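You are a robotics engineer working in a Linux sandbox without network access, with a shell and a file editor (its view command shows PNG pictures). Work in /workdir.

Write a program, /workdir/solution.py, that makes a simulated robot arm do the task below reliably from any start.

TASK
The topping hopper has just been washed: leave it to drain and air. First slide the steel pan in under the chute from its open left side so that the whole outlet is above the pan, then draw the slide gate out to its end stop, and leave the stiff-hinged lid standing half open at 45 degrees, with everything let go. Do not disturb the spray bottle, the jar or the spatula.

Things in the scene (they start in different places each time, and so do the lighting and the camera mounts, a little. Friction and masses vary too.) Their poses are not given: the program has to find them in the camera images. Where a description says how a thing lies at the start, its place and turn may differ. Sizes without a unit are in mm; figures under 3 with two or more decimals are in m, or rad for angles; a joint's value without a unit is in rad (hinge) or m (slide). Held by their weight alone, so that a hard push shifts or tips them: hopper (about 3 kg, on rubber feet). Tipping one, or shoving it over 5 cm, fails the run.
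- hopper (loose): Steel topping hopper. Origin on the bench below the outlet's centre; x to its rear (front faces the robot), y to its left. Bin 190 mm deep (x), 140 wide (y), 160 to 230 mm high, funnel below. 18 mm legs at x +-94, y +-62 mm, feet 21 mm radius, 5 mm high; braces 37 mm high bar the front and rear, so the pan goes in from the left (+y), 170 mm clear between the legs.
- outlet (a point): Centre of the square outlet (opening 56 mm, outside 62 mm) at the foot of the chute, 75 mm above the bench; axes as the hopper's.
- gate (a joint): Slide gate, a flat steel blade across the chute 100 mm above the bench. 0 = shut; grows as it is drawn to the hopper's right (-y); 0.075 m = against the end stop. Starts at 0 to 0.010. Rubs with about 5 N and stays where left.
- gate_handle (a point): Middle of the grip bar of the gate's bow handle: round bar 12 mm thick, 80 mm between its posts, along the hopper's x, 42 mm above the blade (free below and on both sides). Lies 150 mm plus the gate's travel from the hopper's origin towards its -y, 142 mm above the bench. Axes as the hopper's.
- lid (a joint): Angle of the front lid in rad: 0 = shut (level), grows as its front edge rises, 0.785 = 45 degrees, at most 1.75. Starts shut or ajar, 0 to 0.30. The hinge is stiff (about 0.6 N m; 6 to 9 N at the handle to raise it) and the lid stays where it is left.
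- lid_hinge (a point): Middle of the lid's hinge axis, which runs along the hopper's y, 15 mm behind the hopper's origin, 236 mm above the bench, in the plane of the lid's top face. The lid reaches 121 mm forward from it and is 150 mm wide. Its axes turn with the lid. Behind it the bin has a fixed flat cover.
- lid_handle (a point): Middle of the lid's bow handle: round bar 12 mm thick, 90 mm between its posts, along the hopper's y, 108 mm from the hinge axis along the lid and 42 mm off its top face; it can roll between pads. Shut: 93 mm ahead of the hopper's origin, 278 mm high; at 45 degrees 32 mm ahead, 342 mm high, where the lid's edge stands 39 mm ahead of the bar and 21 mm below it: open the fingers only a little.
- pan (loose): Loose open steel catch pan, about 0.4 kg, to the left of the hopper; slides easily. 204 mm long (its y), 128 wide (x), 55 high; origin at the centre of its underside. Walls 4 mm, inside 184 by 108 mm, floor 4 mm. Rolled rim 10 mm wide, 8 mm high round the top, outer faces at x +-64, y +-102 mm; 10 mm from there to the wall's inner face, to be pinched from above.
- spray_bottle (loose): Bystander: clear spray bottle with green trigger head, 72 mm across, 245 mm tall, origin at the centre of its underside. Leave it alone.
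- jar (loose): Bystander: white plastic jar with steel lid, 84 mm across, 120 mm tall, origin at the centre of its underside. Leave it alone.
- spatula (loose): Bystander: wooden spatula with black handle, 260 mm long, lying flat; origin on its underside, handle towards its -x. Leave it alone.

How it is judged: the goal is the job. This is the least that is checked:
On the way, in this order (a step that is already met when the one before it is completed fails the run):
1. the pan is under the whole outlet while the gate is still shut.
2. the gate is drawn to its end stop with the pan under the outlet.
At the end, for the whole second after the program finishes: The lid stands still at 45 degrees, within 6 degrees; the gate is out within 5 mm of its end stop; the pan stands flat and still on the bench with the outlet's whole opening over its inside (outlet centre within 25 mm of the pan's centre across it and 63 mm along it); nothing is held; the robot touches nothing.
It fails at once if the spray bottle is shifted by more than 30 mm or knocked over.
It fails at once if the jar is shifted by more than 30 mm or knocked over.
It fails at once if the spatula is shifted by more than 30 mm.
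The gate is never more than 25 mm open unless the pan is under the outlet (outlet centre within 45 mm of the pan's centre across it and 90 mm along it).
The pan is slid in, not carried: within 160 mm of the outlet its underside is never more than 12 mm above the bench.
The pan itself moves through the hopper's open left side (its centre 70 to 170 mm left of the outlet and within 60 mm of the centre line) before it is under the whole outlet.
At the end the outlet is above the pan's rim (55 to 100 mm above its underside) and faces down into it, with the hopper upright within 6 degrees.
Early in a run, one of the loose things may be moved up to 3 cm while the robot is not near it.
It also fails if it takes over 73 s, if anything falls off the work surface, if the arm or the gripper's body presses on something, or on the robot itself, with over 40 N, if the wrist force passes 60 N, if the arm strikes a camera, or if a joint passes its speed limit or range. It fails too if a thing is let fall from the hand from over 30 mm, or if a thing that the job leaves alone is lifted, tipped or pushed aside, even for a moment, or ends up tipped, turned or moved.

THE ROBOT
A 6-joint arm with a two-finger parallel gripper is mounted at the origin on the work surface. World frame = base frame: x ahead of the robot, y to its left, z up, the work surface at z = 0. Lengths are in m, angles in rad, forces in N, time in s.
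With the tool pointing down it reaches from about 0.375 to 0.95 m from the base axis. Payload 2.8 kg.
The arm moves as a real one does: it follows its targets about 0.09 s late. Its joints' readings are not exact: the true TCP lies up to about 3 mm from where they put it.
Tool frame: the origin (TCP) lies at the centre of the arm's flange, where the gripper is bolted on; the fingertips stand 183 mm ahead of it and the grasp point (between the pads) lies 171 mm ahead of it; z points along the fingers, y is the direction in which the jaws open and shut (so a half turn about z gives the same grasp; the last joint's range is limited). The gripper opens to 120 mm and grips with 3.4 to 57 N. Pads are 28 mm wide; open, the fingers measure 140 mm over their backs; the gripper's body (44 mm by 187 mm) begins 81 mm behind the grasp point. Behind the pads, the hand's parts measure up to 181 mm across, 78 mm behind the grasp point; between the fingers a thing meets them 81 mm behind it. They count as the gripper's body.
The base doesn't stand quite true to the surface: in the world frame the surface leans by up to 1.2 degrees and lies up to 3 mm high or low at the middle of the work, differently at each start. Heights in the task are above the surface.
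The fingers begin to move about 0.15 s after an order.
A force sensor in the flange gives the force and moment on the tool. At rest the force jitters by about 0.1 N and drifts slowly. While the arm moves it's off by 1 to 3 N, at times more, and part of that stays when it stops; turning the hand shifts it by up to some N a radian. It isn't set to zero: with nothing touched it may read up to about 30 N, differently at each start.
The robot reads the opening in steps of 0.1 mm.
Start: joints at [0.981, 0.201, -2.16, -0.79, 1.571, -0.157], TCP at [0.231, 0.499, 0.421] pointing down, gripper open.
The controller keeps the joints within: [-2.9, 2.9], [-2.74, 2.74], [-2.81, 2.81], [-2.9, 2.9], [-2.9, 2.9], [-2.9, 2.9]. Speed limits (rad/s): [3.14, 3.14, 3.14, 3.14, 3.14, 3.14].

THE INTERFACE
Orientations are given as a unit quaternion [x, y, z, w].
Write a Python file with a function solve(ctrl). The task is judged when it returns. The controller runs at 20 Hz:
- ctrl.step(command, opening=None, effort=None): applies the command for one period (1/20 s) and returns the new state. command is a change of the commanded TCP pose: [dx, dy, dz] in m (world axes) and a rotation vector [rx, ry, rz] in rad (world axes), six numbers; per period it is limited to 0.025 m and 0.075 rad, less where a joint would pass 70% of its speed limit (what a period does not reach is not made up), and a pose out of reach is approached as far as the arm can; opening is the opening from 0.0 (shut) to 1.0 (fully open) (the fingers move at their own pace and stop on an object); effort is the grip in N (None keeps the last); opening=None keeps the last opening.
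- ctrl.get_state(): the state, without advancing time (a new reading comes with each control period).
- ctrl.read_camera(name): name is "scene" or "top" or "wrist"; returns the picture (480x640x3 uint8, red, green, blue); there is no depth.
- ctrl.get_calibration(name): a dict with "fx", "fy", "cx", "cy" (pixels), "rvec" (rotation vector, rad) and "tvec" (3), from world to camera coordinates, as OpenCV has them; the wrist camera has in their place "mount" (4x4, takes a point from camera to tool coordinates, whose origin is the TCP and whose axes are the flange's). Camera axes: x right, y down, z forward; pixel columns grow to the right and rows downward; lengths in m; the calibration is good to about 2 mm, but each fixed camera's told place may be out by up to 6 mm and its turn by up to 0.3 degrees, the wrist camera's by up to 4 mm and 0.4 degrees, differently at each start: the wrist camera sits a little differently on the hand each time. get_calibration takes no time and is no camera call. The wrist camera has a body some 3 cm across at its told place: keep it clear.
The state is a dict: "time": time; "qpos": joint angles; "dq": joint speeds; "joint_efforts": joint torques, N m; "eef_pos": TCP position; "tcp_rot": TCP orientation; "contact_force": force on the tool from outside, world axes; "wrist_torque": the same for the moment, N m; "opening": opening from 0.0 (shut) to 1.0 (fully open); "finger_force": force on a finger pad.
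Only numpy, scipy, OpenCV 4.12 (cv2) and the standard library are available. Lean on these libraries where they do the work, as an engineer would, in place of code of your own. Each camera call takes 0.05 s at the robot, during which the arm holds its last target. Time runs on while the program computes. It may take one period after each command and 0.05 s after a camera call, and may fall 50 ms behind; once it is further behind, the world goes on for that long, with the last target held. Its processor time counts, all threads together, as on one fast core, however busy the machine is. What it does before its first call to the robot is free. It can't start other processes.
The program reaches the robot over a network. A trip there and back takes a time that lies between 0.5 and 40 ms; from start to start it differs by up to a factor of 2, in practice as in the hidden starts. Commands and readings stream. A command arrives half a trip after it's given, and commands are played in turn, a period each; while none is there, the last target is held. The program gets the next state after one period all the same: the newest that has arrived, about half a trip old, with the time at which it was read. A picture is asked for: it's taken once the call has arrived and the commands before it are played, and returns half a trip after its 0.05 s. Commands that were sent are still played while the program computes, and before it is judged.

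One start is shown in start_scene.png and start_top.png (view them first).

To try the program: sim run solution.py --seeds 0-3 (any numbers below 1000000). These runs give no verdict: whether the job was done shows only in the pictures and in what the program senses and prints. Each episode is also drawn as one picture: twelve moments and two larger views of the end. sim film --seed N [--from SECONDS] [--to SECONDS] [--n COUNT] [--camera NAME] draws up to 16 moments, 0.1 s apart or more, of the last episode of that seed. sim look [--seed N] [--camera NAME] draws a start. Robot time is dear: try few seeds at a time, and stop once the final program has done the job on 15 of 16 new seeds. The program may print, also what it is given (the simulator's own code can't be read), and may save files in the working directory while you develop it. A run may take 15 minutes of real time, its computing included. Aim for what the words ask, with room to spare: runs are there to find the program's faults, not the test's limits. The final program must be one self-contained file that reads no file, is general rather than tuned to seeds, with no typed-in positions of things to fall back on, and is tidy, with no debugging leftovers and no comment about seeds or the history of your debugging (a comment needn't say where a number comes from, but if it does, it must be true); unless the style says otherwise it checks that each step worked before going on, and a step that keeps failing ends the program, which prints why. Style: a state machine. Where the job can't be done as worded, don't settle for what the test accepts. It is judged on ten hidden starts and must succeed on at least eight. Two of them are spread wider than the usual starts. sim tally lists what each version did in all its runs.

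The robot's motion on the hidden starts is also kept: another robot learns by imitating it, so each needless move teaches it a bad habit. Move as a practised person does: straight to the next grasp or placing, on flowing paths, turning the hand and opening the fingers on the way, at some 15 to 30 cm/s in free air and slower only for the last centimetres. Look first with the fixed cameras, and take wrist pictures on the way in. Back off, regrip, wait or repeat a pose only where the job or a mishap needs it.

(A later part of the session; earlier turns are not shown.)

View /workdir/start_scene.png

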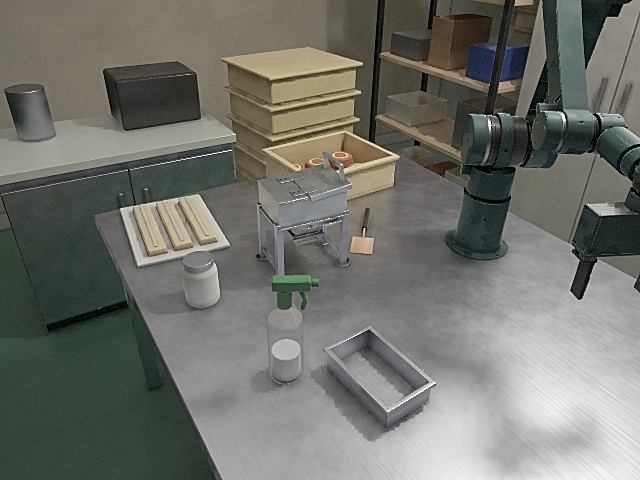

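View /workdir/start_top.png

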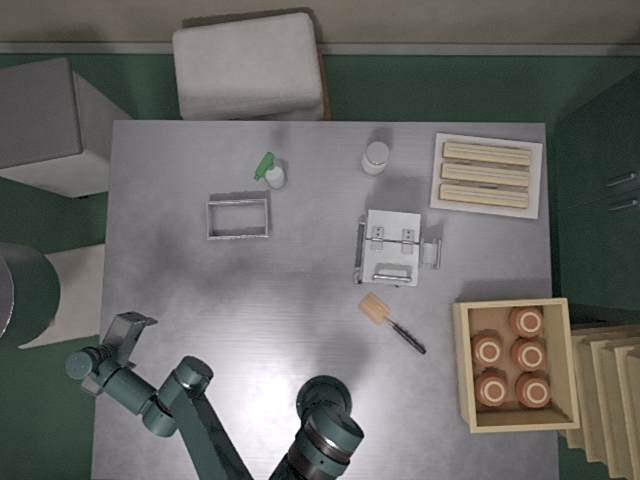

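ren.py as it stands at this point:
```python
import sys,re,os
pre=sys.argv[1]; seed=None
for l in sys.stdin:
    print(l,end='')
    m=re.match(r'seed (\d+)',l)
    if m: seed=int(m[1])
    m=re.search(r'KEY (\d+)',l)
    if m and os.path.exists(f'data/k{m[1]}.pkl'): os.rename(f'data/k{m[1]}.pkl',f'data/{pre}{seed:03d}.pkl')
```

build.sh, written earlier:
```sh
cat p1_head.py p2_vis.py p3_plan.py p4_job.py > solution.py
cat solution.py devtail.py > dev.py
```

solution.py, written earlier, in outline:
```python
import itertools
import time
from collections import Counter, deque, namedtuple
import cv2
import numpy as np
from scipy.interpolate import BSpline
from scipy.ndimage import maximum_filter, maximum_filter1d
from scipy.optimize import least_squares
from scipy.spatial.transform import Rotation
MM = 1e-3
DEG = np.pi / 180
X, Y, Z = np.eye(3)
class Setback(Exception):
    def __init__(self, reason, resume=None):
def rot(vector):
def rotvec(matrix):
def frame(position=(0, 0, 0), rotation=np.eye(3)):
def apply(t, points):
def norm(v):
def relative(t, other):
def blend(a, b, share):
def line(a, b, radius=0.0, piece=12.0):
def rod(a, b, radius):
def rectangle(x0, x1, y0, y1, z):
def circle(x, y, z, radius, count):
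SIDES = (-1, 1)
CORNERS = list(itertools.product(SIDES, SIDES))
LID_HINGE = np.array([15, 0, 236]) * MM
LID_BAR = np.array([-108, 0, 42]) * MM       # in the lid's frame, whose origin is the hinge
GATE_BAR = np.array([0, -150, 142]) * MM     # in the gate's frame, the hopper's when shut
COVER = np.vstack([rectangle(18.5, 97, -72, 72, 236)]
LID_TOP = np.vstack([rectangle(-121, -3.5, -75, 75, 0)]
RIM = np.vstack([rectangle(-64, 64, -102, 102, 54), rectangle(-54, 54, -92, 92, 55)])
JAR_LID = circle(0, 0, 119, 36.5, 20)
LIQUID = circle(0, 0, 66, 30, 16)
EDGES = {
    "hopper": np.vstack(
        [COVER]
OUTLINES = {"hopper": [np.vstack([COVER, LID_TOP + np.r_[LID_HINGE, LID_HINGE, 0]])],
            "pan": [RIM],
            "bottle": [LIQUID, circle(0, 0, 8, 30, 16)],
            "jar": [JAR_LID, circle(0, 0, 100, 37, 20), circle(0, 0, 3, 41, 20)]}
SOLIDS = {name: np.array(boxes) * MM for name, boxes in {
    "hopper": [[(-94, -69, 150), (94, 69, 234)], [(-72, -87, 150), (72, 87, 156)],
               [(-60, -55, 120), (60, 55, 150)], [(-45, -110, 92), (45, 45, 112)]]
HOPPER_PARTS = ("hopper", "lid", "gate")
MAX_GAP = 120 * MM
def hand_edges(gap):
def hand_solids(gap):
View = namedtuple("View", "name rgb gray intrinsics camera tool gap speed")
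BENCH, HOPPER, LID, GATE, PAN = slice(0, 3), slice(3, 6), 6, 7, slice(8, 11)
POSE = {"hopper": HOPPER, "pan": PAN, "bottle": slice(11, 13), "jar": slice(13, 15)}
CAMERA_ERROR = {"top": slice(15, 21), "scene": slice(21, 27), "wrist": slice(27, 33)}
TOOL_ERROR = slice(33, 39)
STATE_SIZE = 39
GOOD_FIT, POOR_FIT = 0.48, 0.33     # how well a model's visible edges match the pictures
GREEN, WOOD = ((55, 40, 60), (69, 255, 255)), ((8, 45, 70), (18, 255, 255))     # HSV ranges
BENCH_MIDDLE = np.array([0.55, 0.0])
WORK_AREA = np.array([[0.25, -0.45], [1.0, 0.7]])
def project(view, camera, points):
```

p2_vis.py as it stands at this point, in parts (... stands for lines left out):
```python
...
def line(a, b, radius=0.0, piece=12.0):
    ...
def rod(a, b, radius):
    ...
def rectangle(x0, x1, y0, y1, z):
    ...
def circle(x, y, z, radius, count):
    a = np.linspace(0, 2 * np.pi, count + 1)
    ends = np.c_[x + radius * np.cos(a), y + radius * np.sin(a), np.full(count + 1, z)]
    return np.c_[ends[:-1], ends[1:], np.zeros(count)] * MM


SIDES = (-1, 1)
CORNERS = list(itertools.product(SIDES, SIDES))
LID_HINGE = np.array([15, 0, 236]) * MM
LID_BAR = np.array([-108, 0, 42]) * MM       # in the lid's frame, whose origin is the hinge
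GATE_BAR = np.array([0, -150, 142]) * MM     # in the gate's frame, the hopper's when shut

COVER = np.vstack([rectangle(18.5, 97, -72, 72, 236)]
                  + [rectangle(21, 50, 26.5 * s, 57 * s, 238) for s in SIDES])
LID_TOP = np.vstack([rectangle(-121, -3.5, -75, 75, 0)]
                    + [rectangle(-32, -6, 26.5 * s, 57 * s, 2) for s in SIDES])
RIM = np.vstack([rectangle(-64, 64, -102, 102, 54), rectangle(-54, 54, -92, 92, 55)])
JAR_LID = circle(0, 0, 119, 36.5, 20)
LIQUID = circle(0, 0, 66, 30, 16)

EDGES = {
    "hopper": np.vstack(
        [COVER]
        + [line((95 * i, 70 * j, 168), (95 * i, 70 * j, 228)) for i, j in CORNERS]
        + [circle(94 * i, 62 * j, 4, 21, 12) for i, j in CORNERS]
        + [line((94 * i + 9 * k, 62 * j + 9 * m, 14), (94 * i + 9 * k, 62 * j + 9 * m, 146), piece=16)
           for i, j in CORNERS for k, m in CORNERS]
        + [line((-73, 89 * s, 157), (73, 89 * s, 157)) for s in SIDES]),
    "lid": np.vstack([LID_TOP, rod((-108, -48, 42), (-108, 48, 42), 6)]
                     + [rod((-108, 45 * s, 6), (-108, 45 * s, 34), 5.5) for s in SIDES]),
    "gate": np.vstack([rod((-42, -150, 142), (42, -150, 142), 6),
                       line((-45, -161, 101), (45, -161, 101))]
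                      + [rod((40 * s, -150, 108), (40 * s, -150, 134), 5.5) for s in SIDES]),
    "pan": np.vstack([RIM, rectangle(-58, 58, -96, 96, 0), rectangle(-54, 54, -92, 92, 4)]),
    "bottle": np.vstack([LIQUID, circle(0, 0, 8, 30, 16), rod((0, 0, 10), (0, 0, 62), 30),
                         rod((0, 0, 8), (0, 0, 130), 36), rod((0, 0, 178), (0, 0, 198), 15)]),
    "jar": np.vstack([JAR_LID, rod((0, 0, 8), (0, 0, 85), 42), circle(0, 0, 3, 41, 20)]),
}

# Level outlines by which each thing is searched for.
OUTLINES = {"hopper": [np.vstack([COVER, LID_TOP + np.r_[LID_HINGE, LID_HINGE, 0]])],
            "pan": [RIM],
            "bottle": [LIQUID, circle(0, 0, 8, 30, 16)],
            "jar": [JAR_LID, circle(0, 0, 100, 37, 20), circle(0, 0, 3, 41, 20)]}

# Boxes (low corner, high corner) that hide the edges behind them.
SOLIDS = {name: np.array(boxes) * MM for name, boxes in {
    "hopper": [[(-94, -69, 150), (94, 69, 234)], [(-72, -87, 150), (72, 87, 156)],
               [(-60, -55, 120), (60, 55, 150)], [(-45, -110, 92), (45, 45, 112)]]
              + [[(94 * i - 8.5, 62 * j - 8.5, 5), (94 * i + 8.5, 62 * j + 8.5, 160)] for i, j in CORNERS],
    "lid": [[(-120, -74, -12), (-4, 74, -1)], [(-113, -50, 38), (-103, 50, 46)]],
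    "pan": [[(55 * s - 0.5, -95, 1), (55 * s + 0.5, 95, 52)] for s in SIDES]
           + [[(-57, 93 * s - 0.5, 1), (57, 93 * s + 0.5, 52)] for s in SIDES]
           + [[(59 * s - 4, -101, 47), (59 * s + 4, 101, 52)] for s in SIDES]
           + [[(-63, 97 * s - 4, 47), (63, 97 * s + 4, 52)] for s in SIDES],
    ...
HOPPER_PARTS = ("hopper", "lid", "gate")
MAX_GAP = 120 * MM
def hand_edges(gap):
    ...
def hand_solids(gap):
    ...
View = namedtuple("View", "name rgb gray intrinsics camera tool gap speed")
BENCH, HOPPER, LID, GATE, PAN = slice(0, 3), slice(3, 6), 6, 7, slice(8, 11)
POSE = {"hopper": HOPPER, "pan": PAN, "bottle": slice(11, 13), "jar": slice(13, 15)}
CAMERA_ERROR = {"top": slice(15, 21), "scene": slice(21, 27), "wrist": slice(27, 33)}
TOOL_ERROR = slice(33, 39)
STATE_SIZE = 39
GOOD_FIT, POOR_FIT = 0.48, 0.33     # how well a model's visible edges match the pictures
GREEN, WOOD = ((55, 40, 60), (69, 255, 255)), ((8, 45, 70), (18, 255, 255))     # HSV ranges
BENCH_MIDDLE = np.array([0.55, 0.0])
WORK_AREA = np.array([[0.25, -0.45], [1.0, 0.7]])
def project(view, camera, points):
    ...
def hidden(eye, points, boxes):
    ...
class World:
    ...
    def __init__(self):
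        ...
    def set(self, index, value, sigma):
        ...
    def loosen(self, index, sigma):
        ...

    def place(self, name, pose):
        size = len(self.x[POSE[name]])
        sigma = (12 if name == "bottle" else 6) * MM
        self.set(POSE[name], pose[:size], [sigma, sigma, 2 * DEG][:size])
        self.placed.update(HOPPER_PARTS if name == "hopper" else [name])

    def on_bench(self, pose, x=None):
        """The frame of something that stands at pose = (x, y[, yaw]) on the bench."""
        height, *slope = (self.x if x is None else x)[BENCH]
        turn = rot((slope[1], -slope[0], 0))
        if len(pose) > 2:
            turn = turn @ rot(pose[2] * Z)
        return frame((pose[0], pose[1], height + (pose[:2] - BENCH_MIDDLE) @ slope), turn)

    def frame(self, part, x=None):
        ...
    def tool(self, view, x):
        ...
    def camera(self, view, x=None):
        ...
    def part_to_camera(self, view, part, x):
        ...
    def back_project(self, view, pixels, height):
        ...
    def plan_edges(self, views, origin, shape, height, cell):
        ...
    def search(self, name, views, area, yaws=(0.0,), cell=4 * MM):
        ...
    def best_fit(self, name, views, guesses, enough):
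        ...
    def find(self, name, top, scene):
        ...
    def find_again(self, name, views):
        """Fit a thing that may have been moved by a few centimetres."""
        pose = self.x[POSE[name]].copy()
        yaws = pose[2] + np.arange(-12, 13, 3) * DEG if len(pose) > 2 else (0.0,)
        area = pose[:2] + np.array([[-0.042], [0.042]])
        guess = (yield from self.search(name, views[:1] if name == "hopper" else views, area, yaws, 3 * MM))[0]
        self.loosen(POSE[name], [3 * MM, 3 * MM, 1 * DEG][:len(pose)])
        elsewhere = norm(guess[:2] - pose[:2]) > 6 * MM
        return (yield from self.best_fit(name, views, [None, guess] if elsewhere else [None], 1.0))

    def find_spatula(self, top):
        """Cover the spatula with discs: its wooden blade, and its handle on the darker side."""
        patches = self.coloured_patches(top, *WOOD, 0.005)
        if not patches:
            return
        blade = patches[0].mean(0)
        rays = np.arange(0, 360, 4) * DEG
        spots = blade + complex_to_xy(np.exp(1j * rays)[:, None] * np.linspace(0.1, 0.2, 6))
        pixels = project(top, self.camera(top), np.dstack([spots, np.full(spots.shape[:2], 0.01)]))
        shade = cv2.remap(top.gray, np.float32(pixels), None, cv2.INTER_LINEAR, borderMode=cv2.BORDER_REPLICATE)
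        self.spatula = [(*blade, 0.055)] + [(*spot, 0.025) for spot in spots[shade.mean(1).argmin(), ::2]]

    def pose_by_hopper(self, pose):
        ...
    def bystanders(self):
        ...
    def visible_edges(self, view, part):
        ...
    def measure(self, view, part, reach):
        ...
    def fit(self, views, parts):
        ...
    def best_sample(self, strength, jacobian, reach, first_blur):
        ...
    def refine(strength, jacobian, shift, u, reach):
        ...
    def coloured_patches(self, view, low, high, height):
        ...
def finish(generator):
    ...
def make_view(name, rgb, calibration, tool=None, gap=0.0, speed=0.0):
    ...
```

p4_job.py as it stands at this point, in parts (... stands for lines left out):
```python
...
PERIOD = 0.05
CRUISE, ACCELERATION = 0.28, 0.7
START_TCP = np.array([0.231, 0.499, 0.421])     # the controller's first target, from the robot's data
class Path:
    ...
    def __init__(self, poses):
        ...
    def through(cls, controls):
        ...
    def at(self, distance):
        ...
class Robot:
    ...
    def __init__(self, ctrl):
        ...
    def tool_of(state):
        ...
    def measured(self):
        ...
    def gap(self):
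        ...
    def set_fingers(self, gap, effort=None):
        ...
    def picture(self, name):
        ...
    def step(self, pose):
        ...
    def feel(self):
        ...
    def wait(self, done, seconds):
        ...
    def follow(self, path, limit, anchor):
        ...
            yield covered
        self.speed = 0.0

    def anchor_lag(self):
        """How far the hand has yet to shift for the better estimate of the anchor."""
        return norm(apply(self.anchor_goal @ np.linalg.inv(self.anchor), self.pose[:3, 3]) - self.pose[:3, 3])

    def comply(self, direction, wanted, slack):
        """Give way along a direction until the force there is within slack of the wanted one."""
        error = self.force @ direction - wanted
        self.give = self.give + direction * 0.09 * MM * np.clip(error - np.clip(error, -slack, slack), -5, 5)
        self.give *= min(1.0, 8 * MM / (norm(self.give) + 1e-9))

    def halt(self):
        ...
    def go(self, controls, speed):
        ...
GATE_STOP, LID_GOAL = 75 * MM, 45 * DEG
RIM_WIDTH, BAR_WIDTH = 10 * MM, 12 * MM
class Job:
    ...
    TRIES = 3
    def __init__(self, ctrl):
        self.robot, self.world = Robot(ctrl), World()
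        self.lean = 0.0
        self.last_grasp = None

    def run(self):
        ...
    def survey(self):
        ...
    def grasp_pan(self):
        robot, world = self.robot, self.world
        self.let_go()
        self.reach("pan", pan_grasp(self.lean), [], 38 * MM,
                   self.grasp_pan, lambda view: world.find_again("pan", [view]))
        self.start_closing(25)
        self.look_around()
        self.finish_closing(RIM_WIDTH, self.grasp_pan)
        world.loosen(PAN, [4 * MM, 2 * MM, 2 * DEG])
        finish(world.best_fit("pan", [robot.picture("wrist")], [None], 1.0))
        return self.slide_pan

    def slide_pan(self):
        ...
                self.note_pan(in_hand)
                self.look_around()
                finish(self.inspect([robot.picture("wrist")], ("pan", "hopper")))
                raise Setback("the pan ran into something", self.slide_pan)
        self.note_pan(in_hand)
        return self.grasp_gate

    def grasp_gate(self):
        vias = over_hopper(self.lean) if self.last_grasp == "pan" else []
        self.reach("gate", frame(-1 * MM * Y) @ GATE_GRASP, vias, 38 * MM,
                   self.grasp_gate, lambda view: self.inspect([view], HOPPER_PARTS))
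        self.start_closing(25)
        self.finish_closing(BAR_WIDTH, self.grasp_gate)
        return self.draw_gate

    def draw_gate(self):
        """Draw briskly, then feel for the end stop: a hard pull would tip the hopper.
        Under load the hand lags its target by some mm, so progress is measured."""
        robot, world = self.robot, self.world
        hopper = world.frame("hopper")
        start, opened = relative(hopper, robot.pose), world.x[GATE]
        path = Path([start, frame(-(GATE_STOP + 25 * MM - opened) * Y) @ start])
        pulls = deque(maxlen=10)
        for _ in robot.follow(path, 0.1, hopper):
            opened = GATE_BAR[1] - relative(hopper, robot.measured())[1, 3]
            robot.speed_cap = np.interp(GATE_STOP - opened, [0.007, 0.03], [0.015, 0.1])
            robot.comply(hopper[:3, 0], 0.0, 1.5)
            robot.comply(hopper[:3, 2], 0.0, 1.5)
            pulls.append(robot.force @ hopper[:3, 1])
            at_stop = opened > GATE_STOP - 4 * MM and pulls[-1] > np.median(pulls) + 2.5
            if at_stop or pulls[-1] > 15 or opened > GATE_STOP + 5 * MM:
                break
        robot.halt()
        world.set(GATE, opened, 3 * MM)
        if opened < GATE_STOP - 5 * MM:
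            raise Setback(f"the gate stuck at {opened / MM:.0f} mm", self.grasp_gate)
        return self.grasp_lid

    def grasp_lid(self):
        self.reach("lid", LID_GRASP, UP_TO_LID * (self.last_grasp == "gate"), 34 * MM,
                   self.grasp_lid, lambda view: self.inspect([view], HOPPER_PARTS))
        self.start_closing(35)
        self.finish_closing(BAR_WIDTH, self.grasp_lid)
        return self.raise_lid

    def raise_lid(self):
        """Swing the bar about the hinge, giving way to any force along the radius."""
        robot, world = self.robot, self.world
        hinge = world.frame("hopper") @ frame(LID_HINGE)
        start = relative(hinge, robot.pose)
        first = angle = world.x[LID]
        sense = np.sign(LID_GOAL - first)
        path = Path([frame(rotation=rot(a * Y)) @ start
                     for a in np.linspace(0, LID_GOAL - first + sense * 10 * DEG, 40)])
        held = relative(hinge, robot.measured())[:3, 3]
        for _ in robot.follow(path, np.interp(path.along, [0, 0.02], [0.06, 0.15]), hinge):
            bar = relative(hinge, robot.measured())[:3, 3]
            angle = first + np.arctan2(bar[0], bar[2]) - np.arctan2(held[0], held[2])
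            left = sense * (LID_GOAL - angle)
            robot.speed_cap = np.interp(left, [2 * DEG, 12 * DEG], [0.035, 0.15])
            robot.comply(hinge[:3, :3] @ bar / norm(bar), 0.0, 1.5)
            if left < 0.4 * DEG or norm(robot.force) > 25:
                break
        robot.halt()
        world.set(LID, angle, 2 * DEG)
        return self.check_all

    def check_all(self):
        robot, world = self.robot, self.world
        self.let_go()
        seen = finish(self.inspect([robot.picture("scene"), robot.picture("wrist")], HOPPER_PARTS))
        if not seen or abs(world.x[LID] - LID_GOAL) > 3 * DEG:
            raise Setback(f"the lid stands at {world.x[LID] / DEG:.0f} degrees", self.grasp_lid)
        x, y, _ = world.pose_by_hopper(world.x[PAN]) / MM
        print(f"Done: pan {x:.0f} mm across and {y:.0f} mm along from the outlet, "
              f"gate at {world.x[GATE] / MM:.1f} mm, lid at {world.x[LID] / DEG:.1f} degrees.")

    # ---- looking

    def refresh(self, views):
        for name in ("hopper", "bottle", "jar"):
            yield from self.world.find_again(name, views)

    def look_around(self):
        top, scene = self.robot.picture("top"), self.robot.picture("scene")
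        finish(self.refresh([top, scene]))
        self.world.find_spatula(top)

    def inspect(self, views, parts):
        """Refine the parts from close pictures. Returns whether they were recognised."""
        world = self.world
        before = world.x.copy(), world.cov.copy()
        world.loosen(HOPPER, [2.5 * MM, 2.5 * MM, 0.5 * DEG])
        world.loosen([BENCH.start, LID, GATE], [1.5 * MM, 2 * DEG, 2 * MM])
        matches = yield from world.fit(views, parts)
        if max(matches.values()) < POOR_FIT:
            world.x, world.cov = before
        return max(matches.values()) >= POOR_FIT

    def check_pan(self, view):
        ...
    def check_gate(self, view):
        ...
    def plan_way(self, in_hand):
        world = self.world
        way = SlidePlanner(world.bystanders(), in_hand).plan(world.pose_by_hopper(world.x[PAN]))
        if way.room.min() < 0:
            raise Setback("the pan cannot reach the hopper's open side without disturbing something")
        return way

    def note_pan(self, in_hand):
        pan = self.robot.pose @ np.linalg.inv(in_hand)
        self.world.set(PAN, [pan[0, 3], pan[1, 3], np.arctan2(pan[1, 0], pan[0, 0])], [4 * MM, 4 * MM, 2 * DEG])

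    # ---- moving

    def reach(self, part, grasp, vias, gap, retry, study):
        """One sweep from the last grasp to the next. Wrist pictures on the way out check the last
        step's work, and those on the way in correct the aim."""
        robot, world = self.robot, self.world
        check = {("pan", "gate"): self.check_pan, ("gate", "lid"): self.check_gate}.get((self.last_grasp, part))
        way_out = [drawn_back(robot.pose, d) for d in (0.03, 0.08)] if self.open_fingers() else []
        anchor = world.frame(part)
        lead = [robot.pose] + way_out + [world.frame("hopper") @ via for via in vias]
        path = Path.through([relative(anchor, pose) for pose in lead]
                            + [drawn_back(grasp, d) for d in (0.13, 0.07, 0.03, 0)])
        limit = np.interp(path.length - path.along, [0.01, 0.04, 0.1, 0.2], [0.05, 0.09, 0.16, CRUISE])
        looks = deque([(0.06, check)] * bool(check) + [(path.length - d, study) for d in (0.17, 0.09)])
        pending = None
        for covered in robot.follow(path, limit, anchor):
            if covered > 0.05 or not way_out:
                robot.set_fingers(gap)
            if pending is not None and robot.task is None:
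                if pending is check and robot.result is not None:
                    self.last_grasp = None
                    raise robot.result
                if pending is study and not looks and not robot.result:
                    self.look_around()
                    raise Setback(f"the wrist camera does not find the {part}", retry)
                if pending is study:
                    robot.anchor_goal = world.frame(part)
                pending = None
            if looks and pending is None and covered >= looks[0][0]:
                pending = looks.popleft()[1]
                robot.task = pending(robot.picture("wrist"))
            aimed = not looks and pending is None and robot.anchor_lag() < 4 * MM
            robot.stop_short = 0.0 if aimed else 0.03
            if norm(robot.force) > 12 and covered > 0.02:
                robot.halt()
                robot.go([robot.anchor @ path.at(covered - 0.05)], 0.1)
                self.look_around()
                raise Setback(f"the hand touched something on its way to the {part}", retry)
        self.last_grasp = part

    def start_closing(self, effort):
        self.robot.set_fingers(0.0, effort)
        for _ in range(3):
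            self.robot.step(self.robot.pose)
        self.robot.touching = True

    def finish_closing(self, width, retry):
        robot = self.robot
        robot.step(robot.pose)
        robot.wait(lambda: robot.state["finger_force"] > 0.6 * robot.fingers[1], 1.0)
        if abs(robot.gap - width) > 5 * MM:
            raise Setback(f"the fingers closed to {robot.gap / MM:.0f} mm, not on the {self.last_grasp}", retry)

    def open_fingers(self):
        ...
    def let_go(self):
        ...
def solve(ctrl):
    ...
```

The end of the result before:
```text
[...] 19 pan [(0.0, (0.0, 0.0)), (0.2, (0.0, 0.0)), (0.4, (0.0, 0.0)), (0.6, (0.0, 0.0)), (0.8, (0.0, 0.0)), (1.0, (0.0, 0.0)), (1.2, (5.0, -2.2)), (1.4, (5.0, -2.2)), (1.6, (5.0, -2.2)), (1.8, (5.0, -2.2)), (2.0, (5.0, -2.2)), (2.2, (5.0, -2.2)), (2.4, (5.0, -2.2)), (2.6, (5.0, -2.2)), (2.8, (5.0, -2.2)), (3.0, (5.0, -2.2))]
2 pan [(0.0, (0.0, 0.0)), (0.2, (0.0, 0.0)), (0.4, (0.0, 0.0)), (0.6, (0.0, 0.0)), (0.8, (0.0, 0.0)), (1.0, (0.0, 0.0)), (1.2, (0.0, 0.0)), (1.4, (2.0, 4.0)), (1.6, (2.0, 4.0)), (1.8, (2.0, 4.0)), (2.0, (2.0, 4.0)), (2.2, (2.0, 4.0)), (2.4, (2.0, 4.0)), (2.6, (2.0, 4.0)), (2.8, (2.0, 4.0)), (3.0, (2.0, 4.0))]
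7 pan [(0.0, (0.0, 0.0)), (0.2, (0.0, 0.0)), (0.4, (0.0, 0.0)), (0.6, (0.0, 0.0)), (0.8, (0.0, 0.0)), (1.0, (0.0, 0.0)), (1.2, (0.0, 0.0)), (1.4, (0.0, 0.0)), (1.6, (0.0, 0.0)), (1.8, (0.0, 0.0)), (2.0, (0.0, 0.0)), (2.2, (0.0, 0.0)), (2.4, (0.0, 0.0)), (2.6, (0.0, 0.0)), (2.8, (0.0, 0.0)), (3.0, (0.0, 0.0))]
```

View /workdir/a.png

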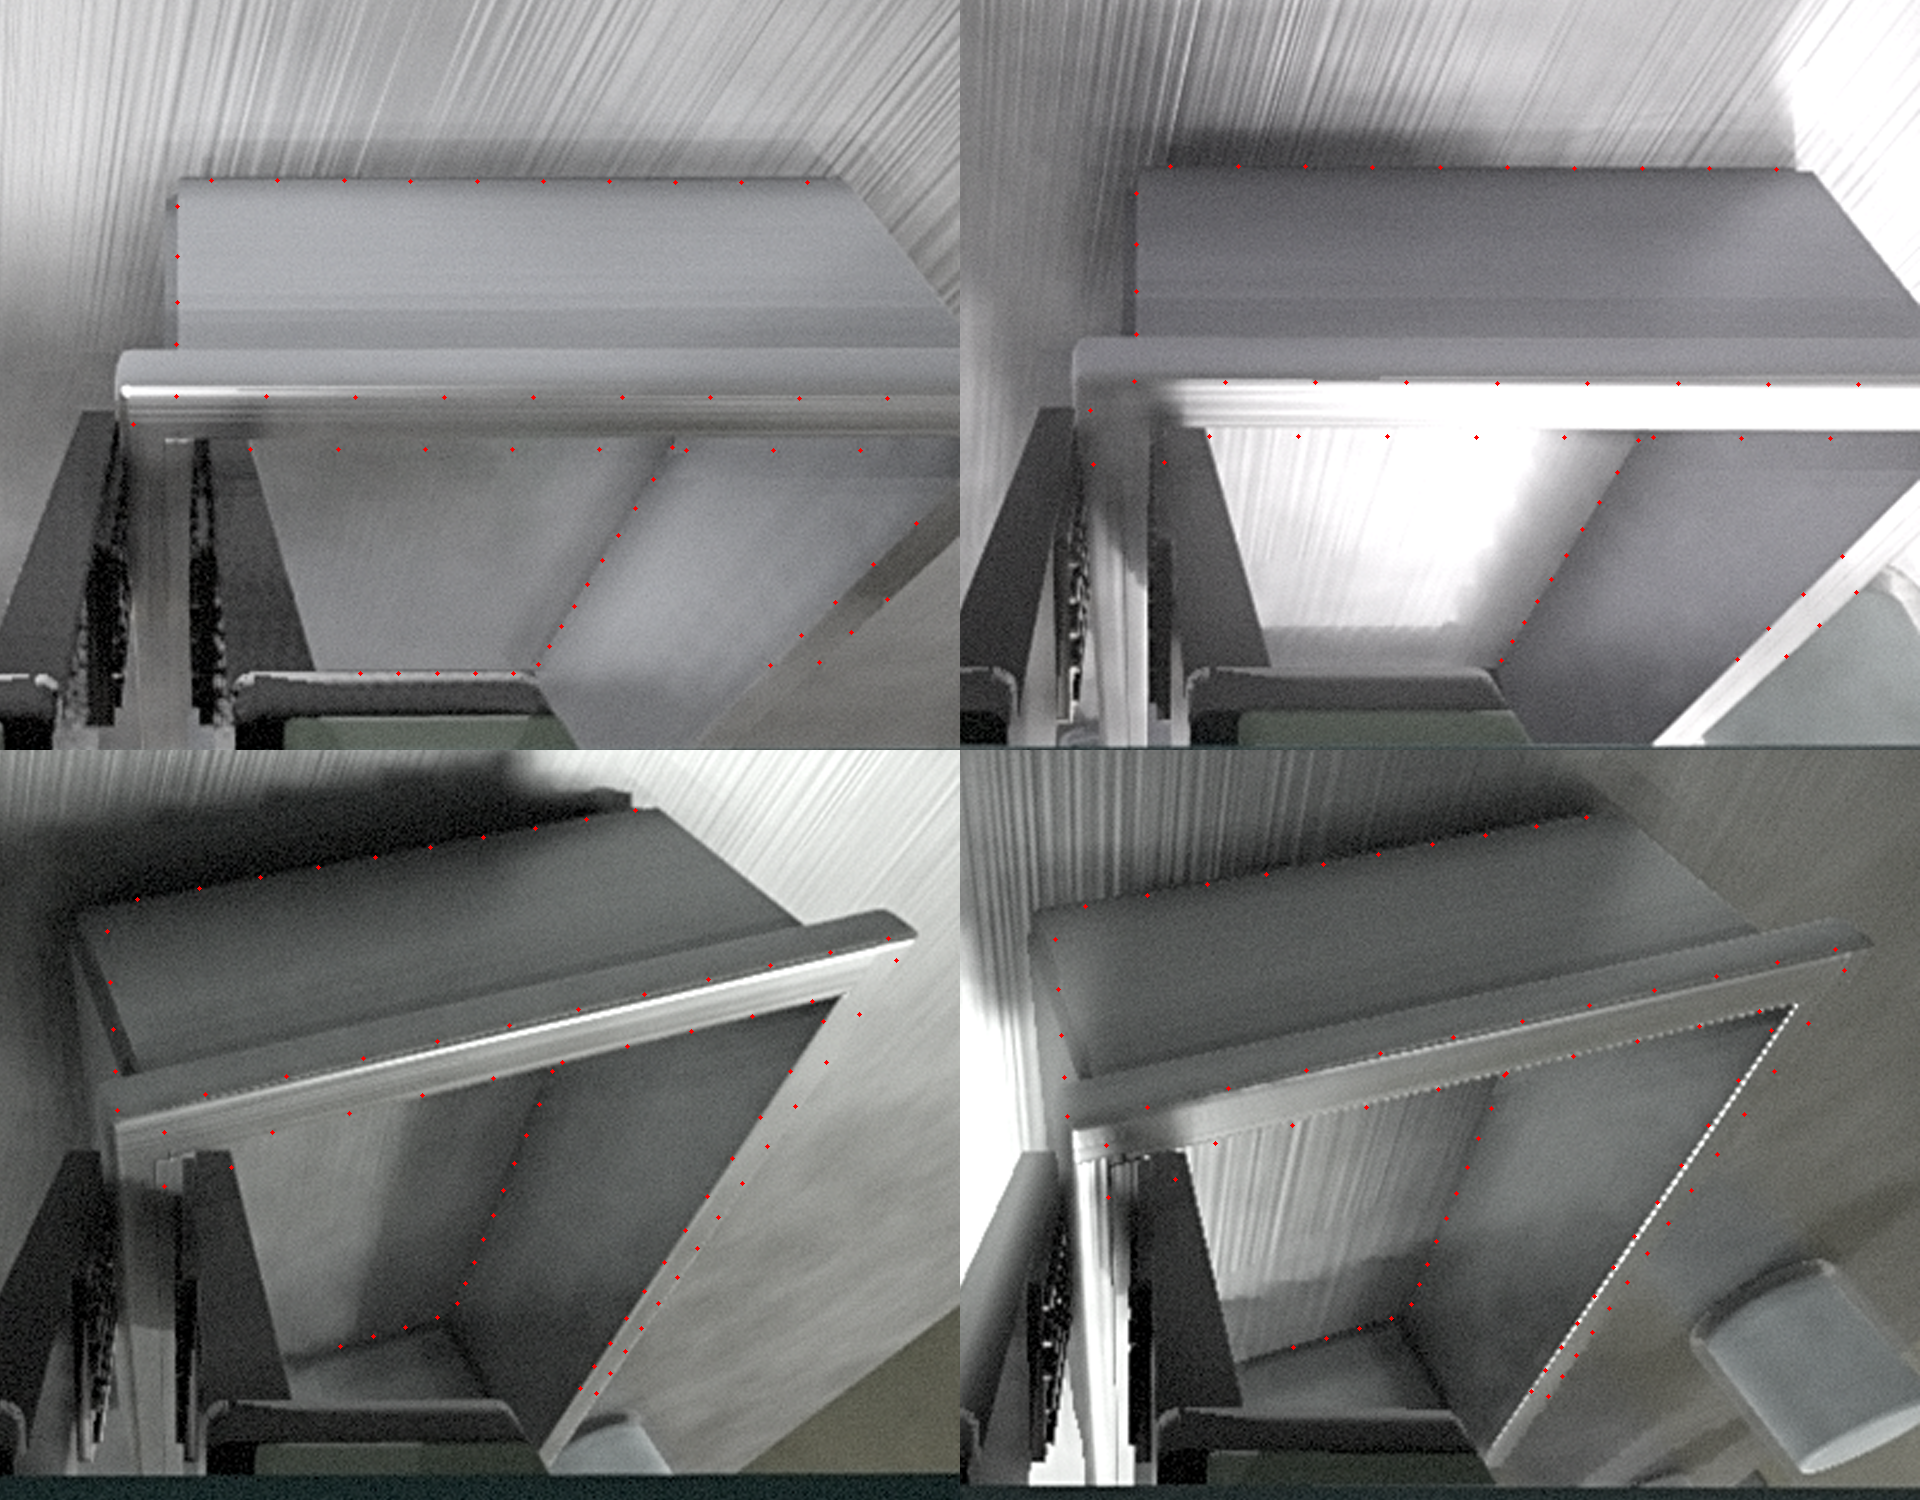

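```bash
cd /workdir; cat > pm.py <<'E'
import pickle,copy
import solution as S
from solution import *
np.set_printoptions(precision=1,suppress=True,linewidth=200)
D=[]
for s in(0,2,7,14,19):
    log,pics,fits=pickle.load(open(f'data/r{s:03d}.pkl','rb'));seen={}
    for f in fits:
        if 'pan' in f['r'] and pics[f['views'][0]][0]=='wrist': seen[f['views'][0]]=f
    for k,(i,f) in enumerate(seen.items()):
        if k==0 and s in(2,19): continue
        v=View(*pics[i]);v=v._replace(gray=cv2.log(cv2.GaussianBlur(np.float32(cv2.cvtColor(v.rgb,7)),(0,0),.9)+20));D.append((s,k,v,f))
def ev(show=False):
    t=[]
    for s,k,v,f in D:
        w=World();w.x=f['x'].copy();w.cov=f['c0'].copy();w.placed={'pan','hopper'};w.set(PAN,w.x[PAN].copy(),[.003,.003,.015]);w.loosen([0],.002)
        r=finish(w.fit([v],['pan']))['pan'];t.append(r)
        if show: print(s,k,'%.2f'%r,'pan',w.frame('pan')[:3,3]*1e3,'%.1f'%(w.x[10]/DEG),'hand',(relative(w.frame('pan'),v.tool@frame(GRASP_POINT))[:3,3]*1e3) if k==2 else '')
    return np.mean(t)
def f(a,za,b,zb,c,zc,d,zd,e,ze):
    return np.vstack([rectangle(-i,i,-i-38,i+38,z) for i,z in((a,za),(b,zb),(c,zc),(d,zd),(e,ze))]+[line((d*i,(d+38)*j,2),(d*i,(d+38)*j,46)) for i,j in CORNERS]+[line((e*i,(e+38)*j,5),(e*i,(e+38)*j,52)) for i,j in CORNERS])
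p=dict(a=64,za=54,b=54,zb=55,c=64,zc=47,d=58,zd=0,e=54,ze=4)
S.EDGES['pan']=f(**p);print(ev(True))
for k in p:
    r=[]
    for d in(-2,-1,0,1,2): S.EDGES['pan']=f(**{**p,k:p[k]+d});r.append(round(ev(),3))
    print(k,p[k],r)
E
OPENBLAS_NUM_THREADS=1 python3 pm.py
```

```text
0 0 0.25 pan [550.9 339.9   5. ] 13.6 hand 
0 1 0.48 pan [582.5 347.4   6. ] 9.3 hand 
0 2 0.45 pan [583.9 347.2   8.2] 8.5 hand [-60.6  58.2  43. ]
0 3 0.44 pan [509.9 -85.4   6.2] 3.8 hand 
2 1 0.46 pan [525.9 363.1   3. ] -18.2 hand 
2 2 0.47 pan [525.  365.1   5.9] -18.0 hand [-59.   55.6  47.2]
2 3 0.50 pan [582.    4.4   3.2] 4.8 hand 
7 0 0.52 pan [498.1 398.2   2.4] 13.7 hand 
7 1 0.50 pan [492.3 397.2   4.8] 12.4 hand 
7 2 0.51 pan [490.2 398.6  10. ] 12.2 hand [-59.   57.   43.3]
7 3 0.51 pan [572.8 -16.4   6.8] -19.0 hand 
14 0 0.57 pan [624.4 192.9  -3.9] 8.8 hand 
14 1 0.59 pan [618.2 195.4  -2.6] 8.6 hand 
14 2 0.49 pan [619.9 197.1   1. ] 7.9 hand [-60.7  57.   42.6]
14 3 0.47 pan [501.  -35.    3.9] 17.9 hand 
19 1 0.58 pan [464.8 397.   -0.3] 1.4 hand 
19 2 0.49 pan [466.  398.6   5. ] 0.6 hand [-58.1  56.5  43.5]
19 3 0.41 pan [600.7  -1.5   4.5] -27.3 hand 
0.4817612461771785
a 64 [np.float64(0.456), np.float64(0.476), np.float64(0.482), np.float64(0.47), np.float64(0.443)]
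za 54 [np.float64(0.456), np.float64(0.47), np.float64(0.482), np.float64(0.478), np.float64(0.46)]
b 54 [np.float64(0.425), np.float64(0.445), np.float64(0.482), np.float64(0.496), np.float64(0.466)]
zb 55 [np.float64(0.464), np.float64(0.485), np.float64(0.482), np.float64(0.456), np.float64(0.447)]
c 64 [np.float64(0.5), np.float64(0.484), np.float64(0.482), np.float64(0.482), np.float64(0.475)]
zc 47 [np.float64(0.476), np.float64(0.482), np.float64(0.482), np.float64(0.479), np.float64(0.471)]
d 58 [np.float64(0.478), np.float64(0.49), np.float64(0.482), np.float64(0.466), np.float64(0.457)]
zd 0 [np.float64(0.459), np.float64(0.472), np.float64(0.482), np.float64(0.484), np.float64(0.484)]
e 54 [np.float64(0.463), np.float64(0.471), np.float64(0.482), np.float64(0.479), np.float64(0.446)]
ze 4 [np.float64(0.465), np.float64(0.477), np.float64(0.482), np.float64(0.477), np.float64(0.471)]
```

```bash
cd /workdir; python3 - <<'E'
s=open('p2_vis.py').read()
s=s.replace("rectangle(-54, 54, -92, 92, 55)])","rectangle(-54.5, 54.5, -92.5, 92.5, 55)])")
s=s.replace('''    "pan": np.vstack([RIM, rectangle(-58, 58, -96, 96, 0), rectangle(-54, 54, -92, 92, 4)]),
''','''    "pan": np.vstack([RIM, rectangle(-63.5, 63.5, -101.5, 101.5, 47), rectangle(-57.5, 57.5, -95.5, 95.5, 0.5),
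                      rectangle(-54, 54, -92, 92, 4)]
                     + [line((57.5 * i, 95.5 * j, 2), (57.5 * i, 95.5 * j, 46)) for i, j in CORNERS]
                     + [line((54 * i, 92 * j, 5), (54 * i, 92 * j, 52)) for i, j in CORNERS]),
''')
s=s.replace("(59 * s - 4, -101, 47), (59 * s + 4, 101, 52)","(59 * s - 4, -101, 48), (59 * s + 4, 101, 52)").replace("(-63, 97 * s - 4, 47), (63, 97 * s + 4, 52)","(-63, 97 * s - 4, 48), (63, 97 * s + 4, 52)")
a=s.index("        guess = (yield from self.search(name, views[:1]");b=s.index("    def find_spatula")
s=s[:a]+'''        guesses = yield from self.search(name, views[:1] if name == "hopper" else views, area, yaws, 3 * MM)
        elsewhere = [guess for guess in guesses[:2] if norm(guess[:2] - pose[:2]) > 6 * MM]
        self.loosen(POSE[name], [7 * MM, 7 * MM, 1.5 * DEG][:len(pose)])
        return (yield from self.best_fit(name, views, [None] + elsewhere, 1.0))

    def anything_moved(self, old, new):
        """Compare the tops of the hopper and the bystanders in two pictures from one fixed camera."""
        tops = [apply(self.frame(name), np.array(point)) for name, point in
                (("hopper", (0.04, -0.02, 0.236)), ("bottle", (0, 0, 0.23)), ("jar", (0, 0, 0.12)))]
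        for u, v in np.rint(project(old, self.camera(old), np.array(tops))):
            match = cv2.matchTemplate(cv2.getRectSubPix(new.gray, (67, 67), (u, v)),
                                      cv2.getRectSubPix(old.gray, (37, 37), (u, v)), cv2.TM_CCOEFF_NORMED)
            if cv2.minMaxLoc(match)[3] != (15, 15) and match.max() > 0.6:
                return True
        return False

'''+s[b:]
s=s.replace('''    def on_bench(self''','''    def put_pan(self, pan, across, along):
        """Take the pan's pose from where the hand has it, good to so much across and along it."""
        self.set(PAN, [pan[0, 3], pan[1, 3], np.arctan2(pan[1, 0], pan[0, 0])], 0)
        turn = rot(self.x[PAN][2] * Z)
        self.cov[PAN, PAN] = turn @ np.diag([across, along, across / 0.1]) ** 2 @ turn.T

    def on_bench(self''')
open('p2_vis.py','w').write(s)

s=open('p4_job.py').read()
a=s.index("        self.start_closing(25)\n        self.look_around()");b=s.index("    def grasp_gate")
s=s[:a]+'''        self.close_on(RIM_WIDTH, 25, self.grasp_pan)
        # The pan, known in the hand and seen by all three cameras, ties their estimates to the hand.
        world.put_pan(robot.measured() @ np.linalg.inv(pan_grasp(self.lean)), 1 * MM, 4 * MM)
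        wrist = robot.picture("wrist")
        finish(world.best_fit("pan", [*self.look_around(), wrist], [None], 1.0))
        self.pan_in_hand = relative(robot.measured(), world.frame("pan"))
        return self.slide_pan

    def slide_pan(self):
        """Slide the pan along the planned way, pressed lightly on the bench."""
        robot, world = self.robot, self.world
        world.put_pan(robot.pose @ self.pan_in_hand, 2 * MM, 2 * MM)
        hand = np.linalg.inv(self.pan_in_hand)
        way, hopper = self.plan_way(hand), world.frame("hopper")
        path = Path([frame((x, y, 0), rot(yaw * Z)) @ hand for x, y, yaw in way.poses])
        limit = np.minimum(np.interp(way.to_hopper, [0.015, 0.05], [0.11, 0.18]),
                           np.interp(way.room, [0.002, 0.008, 0.02], [0.04, 0.1, 0.18]))
        entrance = path.along[np.argmax(way.to_hopper < 0.025)]
        look_due = entrance > 0.05
        for covered in robot.follow(path, limit, hopper):
            robot.comply(Z, 3.0, 2.5, 3.5 * MM)
            robot.steer(path)
            if look_due and covered > entrance - 0.01:
                look_due = False
                if world.anything_moved(self.last_top, robot.picture("top")):
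                    self.look_around()
                    return self.slide_pan
            if norm(robot.force[:2]) > 12:
                robot.halt()
                robot.go([hopper @ path.at(covered - 0.025)], 0.06)
                world.put_pan(robot.measured() @ self.pan_in_hand, 3 * MM, 5 * MM)
                self.look_around()
                finish(self.inspect([robot.picture("wrist")], ("pan", "hopper")))
                self.pan_in_hand = relative(robot.measured(), world.frame("pan"))
                raise Setback("the pan ran into something", self.slide_pan)
        world.put_pan(robot.pose @ self.pan_in_hand, 3 * MM, 4 * MM)
        return self.grasp_gate

'''+s[b:]
s=s.replace('''        self.start_closing(25)
        self.finish_closing(BAR_WIDTH, self.grasp_gate)''','''        self.close_on(BAR_WIDTH, 25, self.grasp_gate)''').replace('''        self.start_closing(35)
        self.finish_closing(BAR_WIDTH, self.grasp_lid)''','''        self.close_on(BAR_WIDTH, 35, self.grasp_lid)''')
a=s.index("    def start_closing");b=s.index("        if abs(robot.gap - width)")
s=s[:a]+'''    def close_on(self, width, effort, retry):
        robot = self.robot
        robot.set_fingers(0.0, effort)
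        for _ in range(3):      # the fingers have yet to move, and the force settles to its zero
            robot.step(robot.pose)
        robot.touching = True
        robot.wait(lambda: robot.state["finger_force"] > 0.6 * effort, 1.0)
'''+s[b:]
a=s.index("    def refresh");b=s.index("    def inspect")
s=s[:a]+'''    def look_around(self):
        """Find the hopper and the bystanders again with the fixed cameras, and give the views."""
        self.last_top, scene = self.robot.picture("top"), self.robot.picture("scene")
        for name in ("hopper", "bottle", "jar"):
            finish(self.world.find_again(name, [self.last_top, scene]))
        self.world.find_spatula(self.last_top)
        return self.last_top, scene

'''+s[b:]
a=s.index("    def note_pan");b=s.index("    # ---- moving")
s=s[:a]+s[b:]
s=s.replace("        self.last_grasp = None\n\n    def run","        self.last_grasp = self.last_top = self.pan_in_hand = None\n\n    def run")
a=s.index("    def comply");b=s.index("    def halt")
s=s[:a]+'''    def shift_give(self, direction, amount, most):
        now = self.give @ direction
        self.give = self.give + direction * (np.clip(now + amount, -most, most) - now)

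    def comply(self, direction, wanted=0.0, slack=1.5, most=8 * MM):
        """Give way along a direction until the force there is within slack of the wanted one."""
        error = self.force @ direction - wanted
        self.shift_give(direction, 0.09 * MM * np.clip(error - np.clip(error, -slack, slack), -5, 5), most)

    def steer(self, path):
        """Steer out the sideways error that joint friction leaves on a level path."""
        points = apply(self.anchor, path.poses[:, :3, 3]) * (1, 1, 0)
        errors = points - self.measured()[:3, 3] * (1, 1, 0)
        i = min(norm(errors).argmin(), len(points) - 2)
        across = np.cross(Z, points[i + 1] - points[i])
        across /= norm(across) + 1e-12
        if abs(self.force @ across) < 4:
            self.shift_give(across, 0.22 * errors[i] @ across, 6 * MM)

'''+s[b:]
s=s.replace("robot.comply(hopper[:3, 0], 0.0, 1.5)","robot.comply(hopper[:3, 0])").replace("robot.comply(hopper[:3, 2], 0.0, 1.5)","robot.comply(hopper[:3, 2])").replace("bar / norm(bar), 0.0, 1.5)","bar / norm(bar))")
s=s.replace("at_stop = opened > GATE_STOP - 4 * MM","at_stop = opened > GATE_STOP - 6 * MM").replace("if opened < GATE_STOP - 5 * MM:","if opened < GATE_STOP - 8 * MM:").replace("[0.007, 0.03], [0.015, 0.1]","[0.008, 0.03], [0.018, 0.1]").replace("left < 0.4 * DEG","left < 1 * DEG")
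s=s.replace('''robot.picture("wrist")], HOPPER_PARTS))
        if not seen or abs(world.x[LID]''','''robot.picture("wrist")], HOPPER_PARTS))
        if not seen or abs(world.x[LID]''')
open('p4_job.py','w').write(s)
E
sh build.sh; sim run dev.py --seeds 0,7,19 2>&1| python3 ren.py r
```

```text
seed 0: ran (21.2 s, 0.73 s of it while the program computed)
  peaks (forces smoothed over 0.04 s; joint_speed as a share of its limit): {'wrist_N': 15.53, 'joint_speed': 0.47}
  printed:
       0.00 survey     hop [0. 0.] 0.0 z0.0 lid 8.6 gate 5.0 pan [0. 0. 0.] by [0. 0. 0. 0.] gap 120.0
       0.54 grasp_pan  hop [ 506. -117.] 5.2 z0.8 lid 10.2 gate 8.5 pan [123.2 457.    3.6] by [256.8 250.3 296.5 -66.3] gap 120.0
       3.88 slide_pan  hop [ 517.4 -105.9] 5.0 z3.9 lid 10.0 gate 9.0 pan [104.2 446.2   3.7] by [245.6 239.3 286.4 -76.5] gap 9.8
       7.18 grasp_gate hop [ 517.4 -105.9] 5.0 z3.9 lid 10.0 gate 9.0 pan [-2.4 24.8 -1.7] by [245.6 239.3 286.4 -76.5] gap 9.7
      12.32 draw_gate  hop [ 515.8 -101.9] 5.0 z0.7 lid 10.3 gate 9.6 pan [ 0.9 21.3 -1.3] by [246.5 236.  287.2 -80.1] gap 11.4
      13.52 grasp_lid  hop [ 515.8 -101.9] 5.0 z0.7 lid 10.3 gate 73.8 pan [ 0.9 21.3 -1.3] by [246.5 236.  287.2 -80.1] gap 11.4
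      17.31 raise_lid  hop [ 514.9 -101.5] 4.9 z0.8 lid 11.1 gate 76.6 pan [ 1.8 20.8 -1.2] by [247.  235.9 288.3 -80.1] gap 11.3
      18.71 check_all  hop [ 514.9 -101.5] 4.9 z0.8 lid 44.3 gate 76.6 pan [ 1.8 20.8 -1.2] by [247.  235.9 288.3 -80.1] gap 11.3
    Done: pan -0 mm across and 23 mm along from the outlet, gate at 76.3 mm, lid at 46.0 degrees.
    KEY 13143682
seed 7: ran (20.98 s, 0.9 s of it while the program computed)
  peaks (forces smoothed over 0.04 s; joint_speed as a share of its limit): {'wrist_N': 23.29, 'joint_speed': 0.55}
  printed:
       0.00 survey     hop [0. 0.] 0.0 z0.0 lid 8.6 gate 5.0 pan [0. 0. 0.] by [0. 0. 0. 0.] gap 120.0
       0.62 grasp_pan  hop [567.7 -46.5] -17.8 z-0.7 lid 13.1 gate 4.2 pan [-216.2  397.9   30.9] by [ 79.2 240.7 234.9   3.7] gap 120.0
       3.62 slide_pan  hop [574.4 -48.2] -17.9 z6.1 lid 13.2 gate 4.4 pan [-218.6  403.4   30.4] by [ 78.7 239.9 234.2   3.2] gap 10.4
       6.98 grasp_gate hop [574.4 -48.2] -17.9 z6.1 lid 13.2 gate 4.4 pan [ 4.  25.6 -1.1] by [ 78.7 239.9 234.2   3.2] gap 10.4
      12.18 draw_gate  hop [572.2 -46.4] -18.2 z1.2 lid 14.1 gate 1.5 pan [ 5.6 20.  -0.9] by [ 79.4 240.1 236.4   4.1] gap 11.4
      13.43 grasp_lid  hop [572.2 -46.4] -18.2 z1.2 lid 14.1 gate 72.8 pan [ 5.6 20.  -0.9] by [ 79.4 240.1 236.4   4.1] gap 11.4
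      17.21 raise_lid  hop [571.8 -45.8] -18.7 z0.2 lid 13.9 gate 75.4 pan [ 6.  19.6 -0.5] by [ 77.9 240.3 237.    5.7] gap 11.3
      18.51 check_all  hop [571.8 -45.8] -18.7 z0.2 lid 44.2 gate 75.4 pan [ 6.  19.6 -0.5] by [ 77.9 240.3 237.    5.7] gap 11.3
    Done: pan 4 mm across and 21 mm along from the outlet, gate at 75.4 mm, lid at 44.6 degrees.
    KEY 13085313
seed 19: ran (22.42 s, 1.22 s of it while the program computed)
  peaks (forces smoothed over 0.04 s; joint_speed as a share of its limit): {'wrist_N': 24.07, 'joint_speed': 0.56}
  printed:
       0.00 survey     hop [0. 0.] 0.0 z0.0 lid 8.6 gate 5.0 pan [0. 0. 0.] by [0. 0. 0. 0.] gap 120.0
       0.93 grasp_pan  hop [597.6 -26.7] -26.3 z-0.4 lid 6.0 gate 5.9 pan [-291.5  336.1   28.5] by [ 10.2 277.8 205.9  44.3] gap 120.0
       3.89 slide_pan  hop [601.3 -32.5] -26.3 z3.0 lid 6.0 gate 6.0 pan [-315.2  323.6   28. ] by [  9.9 277.1 205.9  44.3] gap 10.6
       8.19 grasp_gate hop [601.3 -32.5] -26.3 z3.0 lid 6.0 gate 6.0 pan [ 4.1 27.2 -0.9] by [  9.9 277.1 205.9  44.3] gap 10.6
      13.38 draw_gate  hop [598.7 -31.6] -27.5 z0.1 lid 5.3 gate 8.3 pan [ 6.4 29.  -0.4] by [  6.5 277.6 207.3  48.8] gap 11.4
      14.62 grasp_lid  hop [598.7 -31.6] -27.5 z0.1 lid 5.3 gate 74.5 pan [ 6.4 29.  -0.4] by [  6.5 277.6 207.3  48.8] gap 11.4
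      18.41 raise_lid  hop [597.  -31.5] -28.0 z-0.3 lid 5.7 gate 74.3 pan [ 7.7 29.7  0.1] by [  6.  278.4 208.5  51.2] gap 11.3
      19.96 check_all  hop [597.  -31.5] -28.0 z-0.3 lid 44.2 gate 74.3 pan [ 7.7 29.7  0.1] by [  6.  278.4 208.5  51.2] gap 11.3
    Done: pan 6 mm across and 31 mm along from the outlet, gate at 74.3 mm, lid at 45.3 degrees.
    KEY 13287283
seed 0 drawn, picture: /workdir/pics/film_35_0.png
seed 7 drawn, picture: /workdir/pics/film_35_7.png
seed 19 drawn, picture: /workdir/pics/film_35_19.png
3 run
```

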